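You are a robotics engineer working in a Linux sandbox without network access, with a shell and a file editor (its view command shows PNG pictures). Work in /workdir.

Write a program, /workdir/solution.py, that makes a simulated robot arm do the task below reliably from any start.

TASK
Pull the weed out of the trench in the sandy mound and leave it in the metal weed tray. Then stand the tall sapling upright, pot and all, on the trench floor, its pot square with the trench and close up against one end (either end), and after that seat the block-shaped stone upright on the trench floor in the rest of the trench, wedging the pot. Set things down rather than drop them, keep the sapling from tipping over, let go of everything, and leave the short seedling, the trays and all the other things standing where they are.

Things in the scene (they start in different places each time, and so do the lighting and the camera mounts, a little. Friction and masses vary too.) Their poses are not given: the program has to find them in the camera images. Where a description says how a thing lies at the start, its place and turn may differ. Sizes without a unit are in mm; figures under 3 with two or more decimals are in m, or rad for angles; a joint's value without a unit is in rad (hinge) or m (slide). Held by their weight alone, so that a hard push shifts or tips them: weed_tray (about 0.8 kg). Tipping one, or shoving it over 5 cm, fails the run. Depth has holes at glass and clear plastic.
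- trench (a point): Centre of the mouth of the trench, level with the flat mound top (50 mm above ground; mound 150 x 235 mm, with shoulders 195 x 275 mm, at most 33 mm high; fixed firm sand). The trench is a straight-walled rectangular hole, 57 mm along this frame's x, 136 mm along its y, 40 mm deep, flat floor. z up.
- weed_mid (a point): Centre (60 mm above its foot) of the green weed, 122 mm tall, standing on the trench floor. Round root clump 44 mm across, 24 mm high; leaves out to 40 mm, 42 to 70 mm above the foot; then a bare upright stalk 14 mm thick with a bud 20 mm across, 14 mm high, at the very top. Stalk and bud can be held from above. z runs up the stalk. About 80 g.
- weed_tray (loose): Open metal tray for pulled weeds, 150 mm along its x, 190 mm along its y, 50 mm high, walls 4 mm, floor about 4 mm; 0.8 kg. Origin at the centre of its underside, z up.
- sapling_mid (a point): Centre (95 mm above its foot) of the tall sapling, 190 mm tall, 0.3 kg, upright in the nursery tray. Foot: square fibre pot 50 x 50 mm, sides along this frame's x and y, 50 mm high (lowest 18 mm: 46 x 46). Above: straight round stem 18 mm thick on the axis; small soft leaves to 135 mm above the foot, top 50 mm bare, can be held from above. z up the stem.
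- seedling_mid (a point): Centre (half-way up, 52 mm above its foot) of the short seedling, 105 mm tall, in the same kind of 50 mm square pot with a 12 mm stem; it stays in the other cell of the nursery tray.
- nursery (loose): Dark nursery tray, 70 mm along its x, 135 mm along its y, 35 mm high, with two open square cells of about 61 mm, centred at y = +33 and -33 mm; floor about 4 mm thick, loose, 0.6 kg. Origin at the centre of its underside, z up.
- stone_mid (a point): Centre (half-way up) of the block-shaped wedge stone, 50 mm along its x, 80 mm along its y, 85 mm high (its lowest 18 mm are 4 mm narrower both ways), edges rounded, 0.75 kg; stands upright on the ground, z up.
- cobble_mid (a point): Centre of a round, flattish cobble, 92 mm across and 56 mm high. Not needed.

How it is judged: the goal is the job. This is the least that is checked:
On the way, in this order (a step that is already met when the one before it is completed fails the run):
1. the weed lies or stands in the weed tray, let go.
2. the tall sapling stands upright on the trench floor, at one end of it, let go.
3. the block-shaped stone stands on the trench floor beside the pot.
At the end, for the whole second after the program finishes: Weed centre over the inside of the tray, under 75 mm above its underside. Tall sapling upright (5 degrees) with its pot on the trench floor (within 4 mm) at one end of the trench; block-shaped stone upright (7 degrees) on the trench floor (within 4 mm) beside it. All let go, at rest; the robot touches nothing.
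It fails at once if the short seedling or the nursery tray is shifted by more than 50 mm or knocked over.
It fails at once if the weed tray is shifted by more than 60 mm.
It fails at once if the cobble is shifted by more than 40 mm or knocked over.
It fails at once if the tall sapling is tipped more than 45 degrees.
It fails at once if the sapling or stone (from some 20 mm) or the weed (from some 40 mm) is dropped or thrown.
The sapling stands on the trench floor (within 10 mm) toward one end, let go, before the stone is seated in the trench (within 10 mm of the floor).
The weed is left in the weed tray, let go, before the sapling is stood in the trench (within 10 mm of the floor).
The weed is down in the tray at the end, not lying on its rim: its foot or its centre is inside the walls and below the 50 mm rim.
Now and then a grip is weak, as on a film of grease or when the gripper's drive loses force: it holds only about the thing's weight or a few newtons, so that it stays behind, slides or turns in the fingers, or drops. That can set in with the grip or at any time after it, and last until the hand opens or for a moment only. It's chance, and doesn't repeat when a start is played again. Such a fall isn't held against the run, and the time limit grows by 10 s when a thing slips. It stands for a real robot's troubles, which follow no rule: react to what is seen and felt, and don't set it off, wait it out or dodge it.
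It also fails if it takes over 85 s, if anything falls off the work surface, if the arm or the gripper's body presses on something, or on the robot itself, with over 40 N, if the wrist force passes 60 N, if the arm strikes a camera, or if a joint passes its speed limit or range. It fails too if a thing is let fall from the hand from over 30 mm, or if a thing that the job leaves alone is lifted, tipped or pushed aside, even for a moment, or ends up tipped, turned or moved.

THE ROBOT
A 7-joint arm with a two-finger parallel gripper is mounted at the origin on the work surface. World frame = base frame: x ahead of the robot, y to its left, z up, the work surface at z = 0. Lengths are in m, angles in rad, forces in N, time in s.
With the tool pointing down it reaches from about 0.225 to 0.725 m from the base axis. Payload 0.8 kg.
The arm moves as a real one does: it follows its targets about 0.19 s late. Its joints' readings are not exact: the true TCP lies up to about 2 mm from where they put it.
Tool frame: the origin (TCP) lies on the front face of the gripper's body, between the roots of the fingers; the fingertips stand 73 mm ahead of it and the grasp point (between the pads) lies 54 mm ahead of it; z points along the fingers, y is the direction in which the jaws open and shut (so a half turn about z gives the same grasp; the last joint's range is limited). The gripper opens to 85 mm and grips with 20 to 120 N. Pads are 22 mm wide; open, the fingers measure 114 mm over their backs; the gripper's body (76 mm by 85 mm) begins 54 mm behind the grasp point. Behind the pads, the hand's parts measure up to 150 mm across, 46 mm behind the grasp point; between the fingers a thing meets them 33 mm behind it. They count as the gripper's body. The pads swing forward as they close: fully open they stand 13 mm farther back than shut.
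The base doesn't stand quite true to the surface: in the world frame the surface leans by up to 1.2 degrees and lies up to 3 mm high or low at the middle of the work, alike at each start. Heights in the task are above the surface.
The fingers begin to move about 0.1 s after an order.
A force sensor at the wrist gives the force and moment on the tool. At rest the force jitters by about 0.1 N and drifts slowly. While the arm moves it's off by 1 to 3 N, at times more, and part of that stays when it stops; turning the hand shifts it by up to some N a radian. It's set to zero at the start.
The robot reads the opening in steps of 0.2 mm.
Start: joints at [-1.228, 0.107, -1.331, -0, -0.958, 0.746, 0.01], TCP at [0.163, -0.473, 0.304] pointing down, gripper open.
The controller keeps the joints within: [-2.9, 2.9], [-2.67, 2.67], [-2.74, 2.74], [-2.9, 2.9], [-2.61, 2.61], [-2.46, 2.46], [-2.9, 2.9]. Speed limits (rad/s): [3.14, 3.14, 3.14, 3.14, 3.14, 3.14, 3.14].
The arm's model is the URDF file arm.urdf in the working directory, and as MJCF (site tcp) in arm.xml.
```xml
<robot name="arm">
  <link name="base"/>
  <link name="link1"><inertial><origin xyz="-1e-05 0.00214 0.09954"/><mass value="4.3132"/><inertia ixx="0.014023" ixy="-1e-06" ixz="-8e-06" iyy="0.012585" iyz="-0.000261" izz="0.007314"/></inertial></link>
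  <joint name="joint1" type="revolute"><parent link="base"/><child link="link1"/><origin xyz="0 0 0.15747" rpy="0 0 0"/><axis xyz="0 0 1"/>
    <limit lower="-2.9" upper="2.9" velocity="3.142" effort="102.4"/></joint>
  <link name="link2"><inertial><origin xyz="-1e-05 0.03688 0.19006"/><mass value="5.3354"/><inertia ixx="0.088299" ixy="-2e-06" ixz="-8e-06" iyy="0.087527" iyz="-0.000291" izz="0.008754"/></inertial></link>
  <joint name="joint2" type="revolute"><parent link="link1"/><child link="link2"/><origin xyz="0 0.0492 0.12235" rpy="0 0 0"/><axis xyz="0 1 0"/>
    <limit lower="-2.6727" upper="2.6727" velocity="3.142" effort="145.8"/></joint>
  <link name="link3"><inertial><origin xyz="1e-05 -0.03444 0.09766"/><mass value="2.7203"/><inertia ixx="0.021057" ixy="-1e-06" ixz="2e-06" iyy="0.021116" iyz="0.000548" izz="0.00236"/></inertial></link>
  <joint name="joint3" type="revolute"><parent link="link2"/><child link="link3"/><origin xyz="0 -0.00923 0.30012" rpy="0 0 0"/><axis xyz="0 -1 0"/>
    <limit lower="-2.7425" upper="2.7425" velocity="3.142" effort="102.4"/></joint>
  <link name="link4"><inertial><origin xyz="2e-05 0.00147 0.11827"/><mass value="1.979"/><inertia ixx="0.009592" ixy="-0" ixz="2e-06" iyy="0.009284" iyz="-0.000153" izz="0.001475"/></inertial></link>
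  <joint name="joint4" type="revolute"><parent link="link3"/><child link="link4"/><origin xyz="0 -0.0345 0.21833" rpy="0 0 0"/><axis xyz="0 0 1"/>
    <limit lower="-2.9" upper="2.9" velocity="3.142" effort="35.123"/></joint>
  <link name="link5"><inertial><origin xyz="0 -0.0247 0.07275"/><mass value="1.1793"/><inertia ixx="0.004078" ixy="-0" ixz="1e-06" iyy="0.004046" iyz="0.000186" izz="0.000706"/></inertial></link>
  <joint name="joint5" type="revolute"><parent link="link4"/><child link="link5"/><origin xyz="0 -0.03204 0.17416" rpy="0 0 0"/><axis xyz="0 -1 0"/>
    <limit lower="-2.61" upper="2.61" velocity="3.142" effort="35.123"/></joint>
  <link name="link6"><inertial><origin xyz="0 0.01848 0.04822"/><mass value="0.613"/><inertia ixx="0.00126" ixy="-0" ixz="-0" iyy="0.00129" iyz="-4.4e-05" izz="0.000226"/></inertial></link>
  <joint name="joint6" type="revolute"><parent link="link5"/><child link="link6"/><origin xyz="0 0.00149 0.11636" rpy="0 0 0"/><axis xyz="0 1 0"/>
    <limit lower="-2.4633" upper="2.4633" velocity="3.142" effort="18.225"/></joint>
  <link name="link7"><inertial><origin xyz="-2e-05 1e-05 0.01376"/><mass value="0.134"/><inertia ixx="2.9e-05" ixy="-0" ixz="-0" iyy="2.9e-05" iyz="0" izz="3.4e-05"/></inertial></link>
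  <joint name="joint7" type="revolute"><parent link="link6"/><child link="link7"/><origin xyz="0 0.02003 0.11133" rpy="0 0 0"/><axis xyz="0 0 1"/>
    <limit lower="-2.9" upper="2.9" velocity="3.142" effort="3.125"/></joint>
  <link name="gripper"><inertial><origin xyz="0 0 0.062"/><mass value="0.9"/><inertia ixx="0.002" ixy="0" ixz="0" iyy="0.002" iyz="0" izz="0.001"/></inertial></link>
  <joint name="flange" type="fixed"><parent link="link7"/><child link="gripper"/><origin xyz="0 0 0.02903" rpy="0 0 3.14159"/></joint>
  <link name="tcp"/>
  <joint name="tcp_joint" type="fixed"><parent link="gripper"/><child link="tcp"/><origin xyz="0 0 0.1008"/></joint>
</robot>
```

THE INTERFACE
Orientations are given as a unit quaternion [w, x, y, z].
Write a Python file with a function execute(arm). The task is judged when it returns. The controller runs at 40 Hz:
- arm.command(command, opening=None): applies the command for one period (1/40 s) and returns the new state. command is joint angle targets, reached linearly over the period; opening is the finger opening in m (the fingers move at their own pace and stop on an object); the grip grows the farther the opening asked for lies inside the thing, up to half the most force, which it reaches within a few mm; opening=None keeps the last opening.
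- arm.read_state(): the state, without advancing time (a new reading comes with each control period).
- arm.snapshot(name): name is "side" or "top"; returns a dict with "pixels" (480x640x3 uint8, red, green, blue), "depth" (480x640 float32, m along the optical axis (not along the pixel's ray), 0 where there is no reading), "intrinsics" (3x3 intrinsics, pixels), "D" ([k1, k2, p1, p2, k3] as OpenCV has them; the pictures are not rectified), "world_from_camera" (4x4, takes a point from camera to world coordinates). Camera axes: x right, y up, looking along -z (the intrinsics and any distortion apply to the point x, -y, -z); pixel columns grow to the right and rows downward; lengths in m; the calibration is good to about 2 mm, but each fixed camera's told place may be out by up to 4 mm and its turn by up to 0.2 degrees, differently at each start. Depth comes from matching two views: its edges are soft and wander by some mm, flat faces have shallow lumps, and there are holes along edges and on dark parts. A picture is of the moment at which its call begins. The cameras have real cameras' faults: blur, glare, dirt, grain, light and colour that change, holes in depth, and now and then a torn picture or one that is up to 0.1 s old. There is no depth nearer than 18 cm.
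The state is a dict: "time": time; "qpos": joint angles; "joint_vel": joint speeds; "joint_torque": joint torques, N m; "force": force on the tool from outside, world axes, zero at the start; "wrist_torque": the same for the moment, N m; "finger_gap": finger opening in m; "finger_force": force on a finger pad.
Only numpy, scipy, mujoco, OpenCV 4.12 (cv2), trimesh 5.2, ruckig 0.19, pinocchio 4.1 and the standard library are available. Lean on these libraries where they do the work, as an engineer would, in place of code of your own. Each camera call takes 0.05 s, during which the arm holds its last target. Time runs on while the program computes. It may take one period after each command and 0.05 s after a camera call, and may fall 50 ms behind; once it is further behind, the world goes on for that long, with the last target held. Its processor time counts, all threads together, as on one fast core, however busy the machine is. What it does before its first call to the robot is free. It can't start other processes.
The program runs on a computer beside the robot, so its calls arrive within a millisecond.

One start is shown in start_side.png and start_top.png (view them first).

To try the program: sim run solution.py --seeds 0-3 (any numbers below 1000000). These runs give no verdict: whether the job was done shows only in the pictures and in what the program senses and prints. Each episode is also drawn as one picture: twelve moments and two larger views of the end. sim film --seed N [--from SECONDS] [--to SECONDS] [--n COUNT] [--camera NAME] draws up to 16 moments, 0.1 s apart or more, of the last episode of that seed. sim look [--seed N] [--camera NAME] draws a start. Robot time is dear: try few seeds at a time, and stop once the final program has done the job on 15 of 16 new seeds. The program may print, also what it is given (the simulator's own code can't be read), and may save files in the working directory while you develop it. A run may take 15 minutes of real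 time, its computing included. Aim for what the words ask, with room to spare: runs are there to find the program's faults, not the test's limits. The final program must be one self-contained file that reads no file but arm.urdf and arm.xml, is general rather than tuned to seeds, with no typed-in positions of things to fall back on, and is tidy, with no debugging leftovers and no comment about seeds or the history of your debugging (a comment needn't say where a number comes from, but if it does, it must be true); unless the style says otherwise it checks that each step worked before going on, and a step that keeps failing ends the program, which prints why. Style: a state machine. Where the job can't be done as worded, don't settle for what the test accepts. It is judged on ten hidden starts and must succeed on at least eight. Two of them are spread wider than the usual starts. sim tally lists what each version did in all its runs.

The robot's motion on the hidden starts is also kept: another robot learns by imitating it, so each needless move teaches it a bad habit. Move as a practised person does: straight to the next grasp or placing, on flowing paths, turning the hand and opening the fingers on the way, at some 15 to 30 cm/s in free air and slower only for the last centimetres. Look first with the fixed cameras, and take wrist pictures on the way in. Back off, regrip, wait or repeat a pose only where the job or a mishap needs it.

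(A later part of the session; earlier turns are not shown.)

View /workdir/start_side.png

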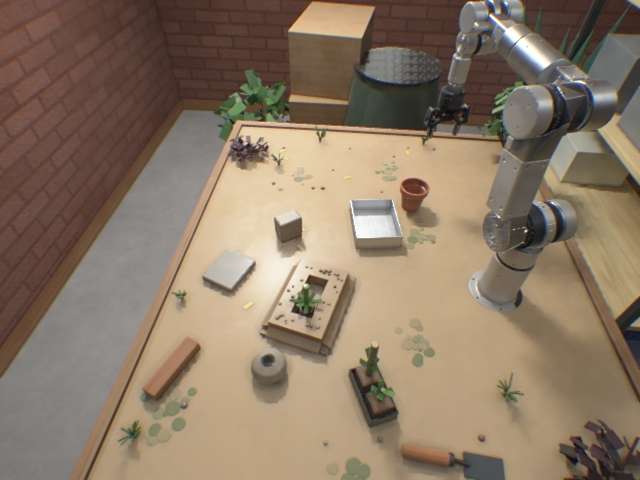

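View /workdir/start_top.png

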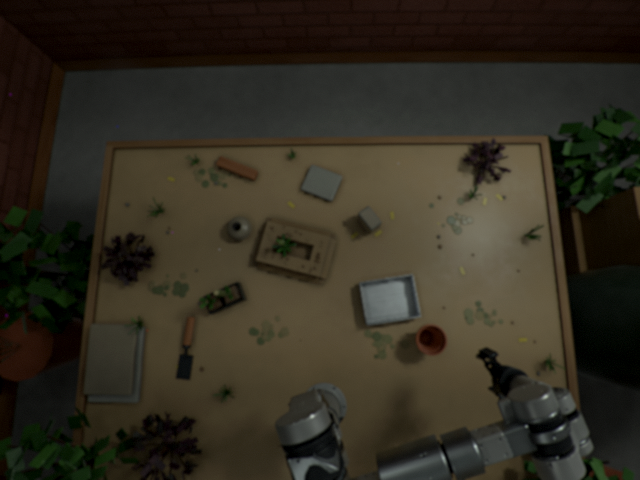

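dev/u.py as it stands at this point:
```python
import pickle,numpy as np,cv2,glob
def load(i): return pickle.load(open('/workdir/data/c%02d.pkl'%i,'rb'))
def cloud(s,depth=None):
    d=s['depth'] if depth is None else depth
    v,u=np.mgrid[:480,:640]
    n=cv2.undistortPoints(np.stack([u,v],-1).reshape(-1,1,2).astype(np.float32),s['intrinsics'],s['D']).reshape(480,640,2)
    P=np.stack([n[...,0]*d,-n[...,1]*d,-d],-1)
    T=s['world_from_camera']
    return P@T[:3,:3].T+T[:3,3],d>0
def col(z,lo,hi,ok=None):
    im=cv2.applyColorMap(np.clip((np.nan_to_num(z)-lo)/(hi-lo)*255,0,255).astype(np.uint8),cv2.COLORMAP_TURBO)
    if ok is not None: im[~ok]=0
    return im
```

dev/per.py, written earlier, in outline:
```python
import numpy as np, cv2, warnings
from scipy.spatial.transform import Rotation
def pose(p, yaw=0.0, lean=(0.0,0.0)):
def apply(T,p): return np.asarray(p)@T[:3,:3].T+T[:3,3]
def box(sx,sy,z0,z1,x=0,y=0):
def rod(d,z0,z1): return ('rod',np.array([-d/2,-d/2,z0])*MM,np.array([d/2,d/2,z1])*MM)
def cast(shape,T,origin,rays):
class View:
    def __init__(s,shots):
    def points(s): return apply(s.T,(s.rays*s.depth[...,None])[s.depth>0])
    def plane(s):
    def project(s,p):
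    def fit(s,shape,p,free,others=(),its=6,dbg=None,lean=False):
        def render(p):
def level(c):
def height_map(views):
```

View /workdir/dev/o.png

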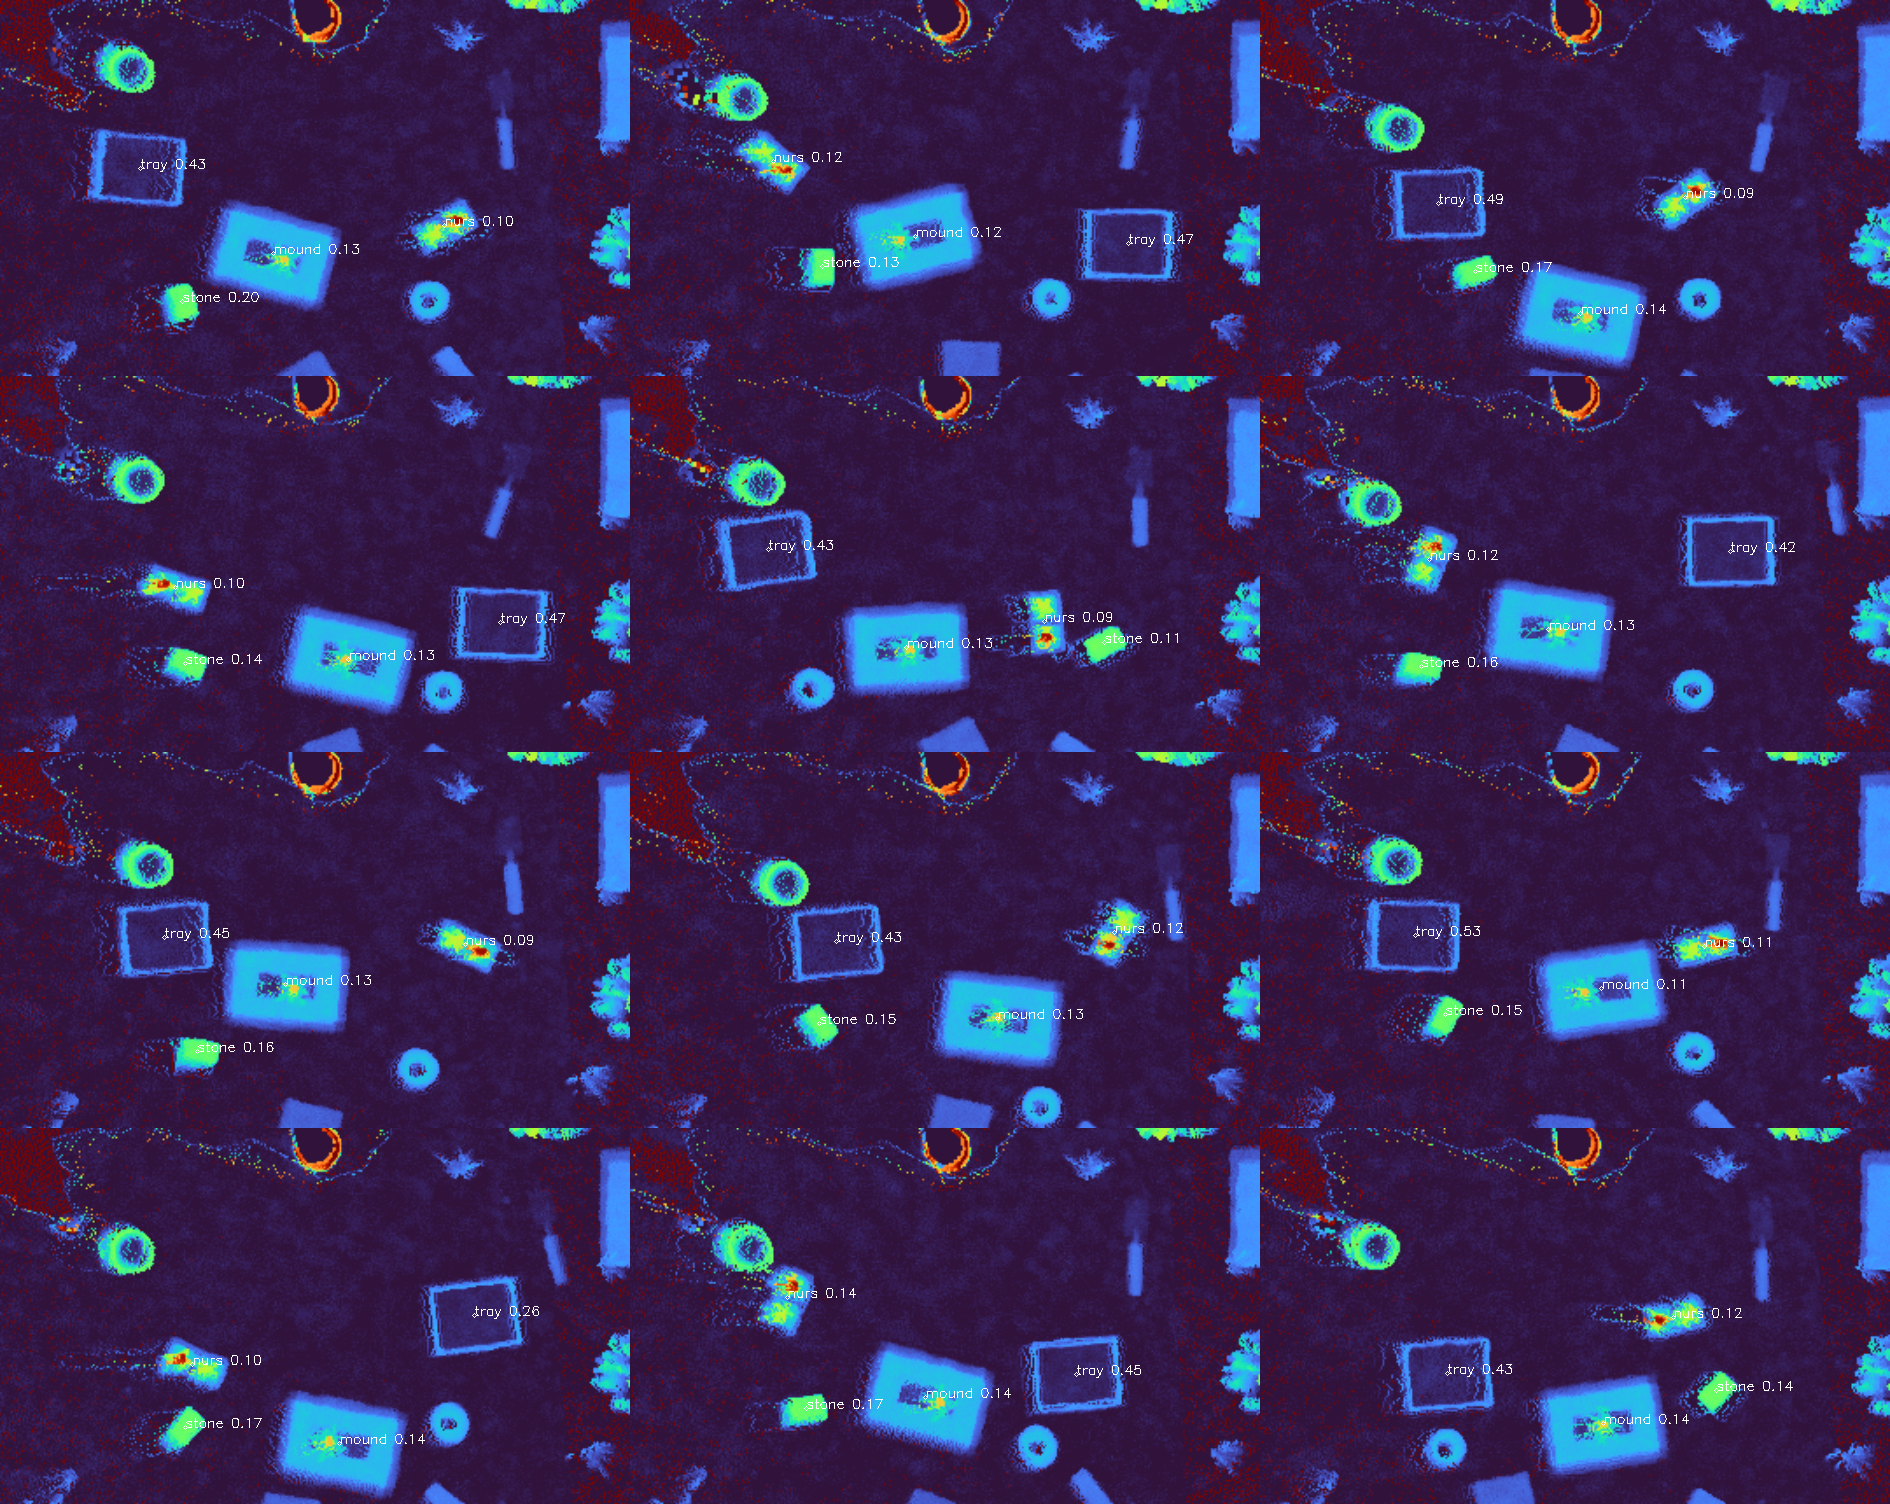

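```bash
cd /workdir; cat > dev/t2.py <<'E'
from u import *
import per,time,sys
from per import *
np.set_printoptions(precision=1,suppress=True,linewidth=200)
res=pickle.load(open('dev/coarse.pkl','rb'))
VS=[]
for i in range(12):
    d=load(i)
    vs=[View(d[n][:3]) for n in('side','top')]
    for v in vs: v.T=np.linalg.inv(level(v.plane()))@v.T
    VS.append(vs)
for er in(1,3,5,7):
  for sg in(.4,.7,1.):
    per.ER=er;per.SIG=sg
    print(er,sg,np.mean([[[v.fit(sh,res[i][k],[0,1,2,3])[1] for v in VS[i]] for k,sh in(('stone',STONE),('mound',MOUND))] for i in range(4)],0).ravel()*10000)
E
python dev/t2.py
```

```text
1 0.4 [87.6 64.7 77.5 60.9]
1 0.7 [70.9 55.3 62.5 47.3]
1 1.0 [66.3 55.7 58.4 44.9]
3 0.4 [89.9 67.9 82.8 65.7]
3 0.7 [84.3 72.9 70.9 52.4]
3 1.0 [80.8 78.6 66.4 49.2]
5 0.4 [92.7 71.5 91.9 74.6]
5 0.7 [96.9 80.2 85.3 64.7]
5 1.0 [95.  87.3 81.3 62.3]
7 0.4 [ 96.6  73.1 100.7  85.4]
7 0.7 [106.4  82.7  99.9  79.5]
7 1.0 [105.1  90.   97.   77.6]
```

```bash
cd /workdir; cat > dev/t3.py <<'E'
from u import *
import per,time,sys
from per import *
per.ER=1;per.SIG=.85
np.set_printoptions(precision=1,suppress=True,linewidth=200)
res=pickle.load(open('dev/coarse.pkl','rb'))
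rows=[]
for i in range(12):
    d=load(i);r=res[i]
    vs=[View(d[n][:3]) for n in('side','top')]
    for v in vs: v.T=np.linalg.inv(level(v.plane()))@v.T
    O=[];dbg=[]
    for v in vs:
        P=v.points();o={}
        o['mound']=v.fit(MOUND,r['mound'],[0,1,2,3],dbg=dbg)[0]
        o['stone']=v.fit(STONE,r['stone'],[0,1,2,3],dbg=dbg)[0]
        m=(np.hypot(*(P[:,:2]-r['nurs'][:2]).T)<.06)&(P[:,2]>.15)&(P[:,2]<.21); c=np.median(P[m,:2],0)
        o['nurs']=v.fit(NURSERY+[box(50,50,0,54,y=s*33) for s in(-1,1)],r['nurs'],[0,1,2,3])[0]
        Tn=pose(o['nurs'][:3],o['nurs'][3])
        o['sap']=v.fit(SAPLING,np.r_[c,.004,o['nurs'][3]],[0,1,2,3],others=[(NURSERY,Tn)],dbg=dbg)[0]
        m=(np.hypot(*(P[:,:2]-r['mound'][:2]).T)<.06)&(P[:,2]>.1)&(P[:,2]<.15); c=np.median(P[m,:2],0)
        o['weed']=v.fit(WEED,np.r_[c,.01,0],[0,1],others=[(MOUND,pose(o['mound'][:3],o['mound'][3]))],dbg=dbg)[0]
        o['incell']=np.r_[apply(np.linalg.inv(Tn),o['sap'][:3]),o['sap'][3]-o['nurs'][3]]
        O.append(o)
    k=np.array([1e3,1e3,1e3,57.3])
    print(i,*[f"{n}{(O[0][n]-O[1][n])[:4]*k}" for n in O[0] if n!='incell'],'\n     incell',O[0]['incell']*k,O[1]['incell']*k, 'z',[[round(o[n][2]*1e3,1) for n in('mound','stone','sap')] for o in O])
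    if i<6: rows.append(np.hstack([cv2.resize(col(x,-.02,.02,np.isfinite(x)),(230,260),interpolation=0) for x in dbg]))
cv2.imwrite('dev/o.png',np.vstack(rows))
E
python dev/t3.py | sed 's/np.float64//g'
```

View /workdir/dev/o.png

```text
0 mound[-0.6  0.8  0.2 -0.5] stone[-1.4  1.9  0.1  1.5] nurs[-2.6 -1.  -1.1 -0.3] sap[-1.8 -0.8 -1.2  1. ] weed[0.1 1.4 0.  0. ] 
     incell [ 0.9 32.6  4.7 -2.9] [ 0.2 32.8  4.8 -4.2] z [[(-0.1), (0.1), (4.5)], [(-0.4), (0.0), (5.7)]]
1 mound[ 1.5 -4.9 -0.   0.4] stone[ 0.9 -5.5 -1.4  2.5] nurs[-0.  -6.3  2.1 -1.6] sap[ 0.8 -7.1 -0.4 -0.7] weed[ 1.9 -6.5  0.   0. ] 
     incell [  0.6 -32.6   2.8   0.9] [  0.8 -32.6   5.2  -0. ] z [[(0.1), (-1.8), (4.1)], [(0.2), (-0.4), (4.5)]]
2 mound[3.3 1.7 0.8 0.1] stone[4.3 1.4 0.6 1.5] nurs[ 2.7  2.1 -0.3 -1.3] sap[ 2.6  3.2 -0.8 -0.7] weed[3.4 2.8 0.  0. ] 
     incell [ 0.1 31.8  4.1 -0.7] [ 0.2 30.9  4.7 -1.3] z [[(0.0), (-0.1), (3.8)], [(-0.8), (-0.8), (4.6)]]
3 mound[ 1.  -3.2 -0.6  0.1] stone[ 1.  -7.2  0.8  0.8] nurs[ 1.6 -6.   0.2  0.9] sap[ 4.1 -3.7 -0.3 -3.2] weed[ 1.8 -3.8  0.   0. ] 
     incell [ 0.  29.   4.1 -0.1] [ 1.3 32.   4.7  3.9] z [[(-0.4), (0.7), (5.0)], [(0.2), (-0.1), (5.3)]]
4 mound[ 4.5  4.  -0.6 -0.8] stone[ 2.5  4.3  1.1 -1.2] nurs[ 2.6  3.9 -0.1 -0.8] sap[ 2.9  4.1 -1.2 -1.2] weed[4.6 2.  0.  0. ] 
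     incell [ -0.7 -33.8   3.5  -2.6] [ -1.3 -33.5   4.7  -2.1] z [[(-0.4), (0.0), (4.0)], [(0.2), (-1.1), (5.2)]]
5 mound[ 3.   2.8 -0.1  0.8] stone[ 3.2  3.3 -2.6  0. ] nurs[ 4.4  2.8 -0.4 -0.5] sap[ 5.   2.5 -2.2  0.2] weed[4.2 3.6 0.  0. ] 
     incell [ 0.9 32.6  3.6 -0.7] [ 1.2 33.3  5.4 -1.3] z [[(0.0), (-1.8), (3.6)], [(0.1), (0.8), (5.8)]]
6 mound[-0.7  3.  -0.4 -0.1] stone[-1.1  2.7 -0.8 -0.2] nurs[ 1.4  5.1 -0.1  1.3] sap[ 0.6  6.7 -0.7 -0.3] weed[-1.1  1.9  0.   0. ] 
     incell [  0.5 -33.2   4.7   1.2] [ -0.2 -32.1   5.4   2.8] z [[(-0.4), (-0.8), (5.4)], [(-0.0), (-0.0), (6.1)]]
7 mound[ 1.7 -0.9  0.1  0.4] stone[ 2.8 -1.4 -3.9 -1.4] nurs[-1.7 -3.  -0.1  0.3] sap[-0.9 -2.8 -1.1 -3.4] weed[ 0.9 -3.3  0.   0. ] 
     incell [  0.3 -32.9   4.5   0.1] [ -0.2 -32.3   5.6   3.8] z [[(0.2), (-3.2), (4.3)], [(0.1), (0.7), (5.4)]]
8 mound[ 0.2 -0.9 -0.6 -0. ] stone[-2.1 -0.1 -0.1 -0.1] nurs[-0.5 -2.5 -1.4  0.2] sap[-0.5 -0.8 -4.5  2.9] weed[-0.5  1.   0.   0. ] 
     incell [ 0.7 33.2  4.   2.1] [ 0.3 31.5  7.1 -0.6] z [[(-0.4), (-0.1), (3.9)], [(0.2), (-0.0), (8.4)]]
9 mound[5.4 1.  0.4 0.3] stone[ 6.3 -0.1 -1.8 -5.1] nurs[5.6 1.3 1.6 1.7] sap[ 6.2  1.8 -2.3  0.8] weed[8.2 0.1 0.  0. ] 
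     incell [ 0.7 32.4  2.6 -1.4] [ 0.1 33.1  6.5 -0.6] z [[(-0.2), (-1.2), (4.8)], [(-0.6), (0.6), (7.1)]]
10 mound[ 9.5  0.7 -0.3  0.7] stone[10.3  3.3 -1.5 -0.8] nurs[11.6  1.6 -1.1 -2.6] sap[11.3  2.5 -1.2  2.3] weed[8.8 1.9 0.  0. ] 
     incell [-0.4 34.4  4.3  5.4] [ 0.4 33.8  4.5  0.5] z [[(-0.2), (-0.8), (5.1)], [(0.1), (0.6), (6.4)]]
11 mound[-2.4 -1.2  0.7 -0.3] stone[-3.8 -0.3  0.7  1.6] nurs[-4.3 -3.8  0.4 -0.5] sap[-3.7 -2.6  0.9 -2.2] weed[-0.4  0.1  0.   0. ] 
     incell [ -0.3 -32.1   5.8  -1.4] [ -1.5 -33.1   5.3   0.3] z [[(-0.1), (0.5), (6.4)], [(-0.8), (-0.2), (5.5)]]
```

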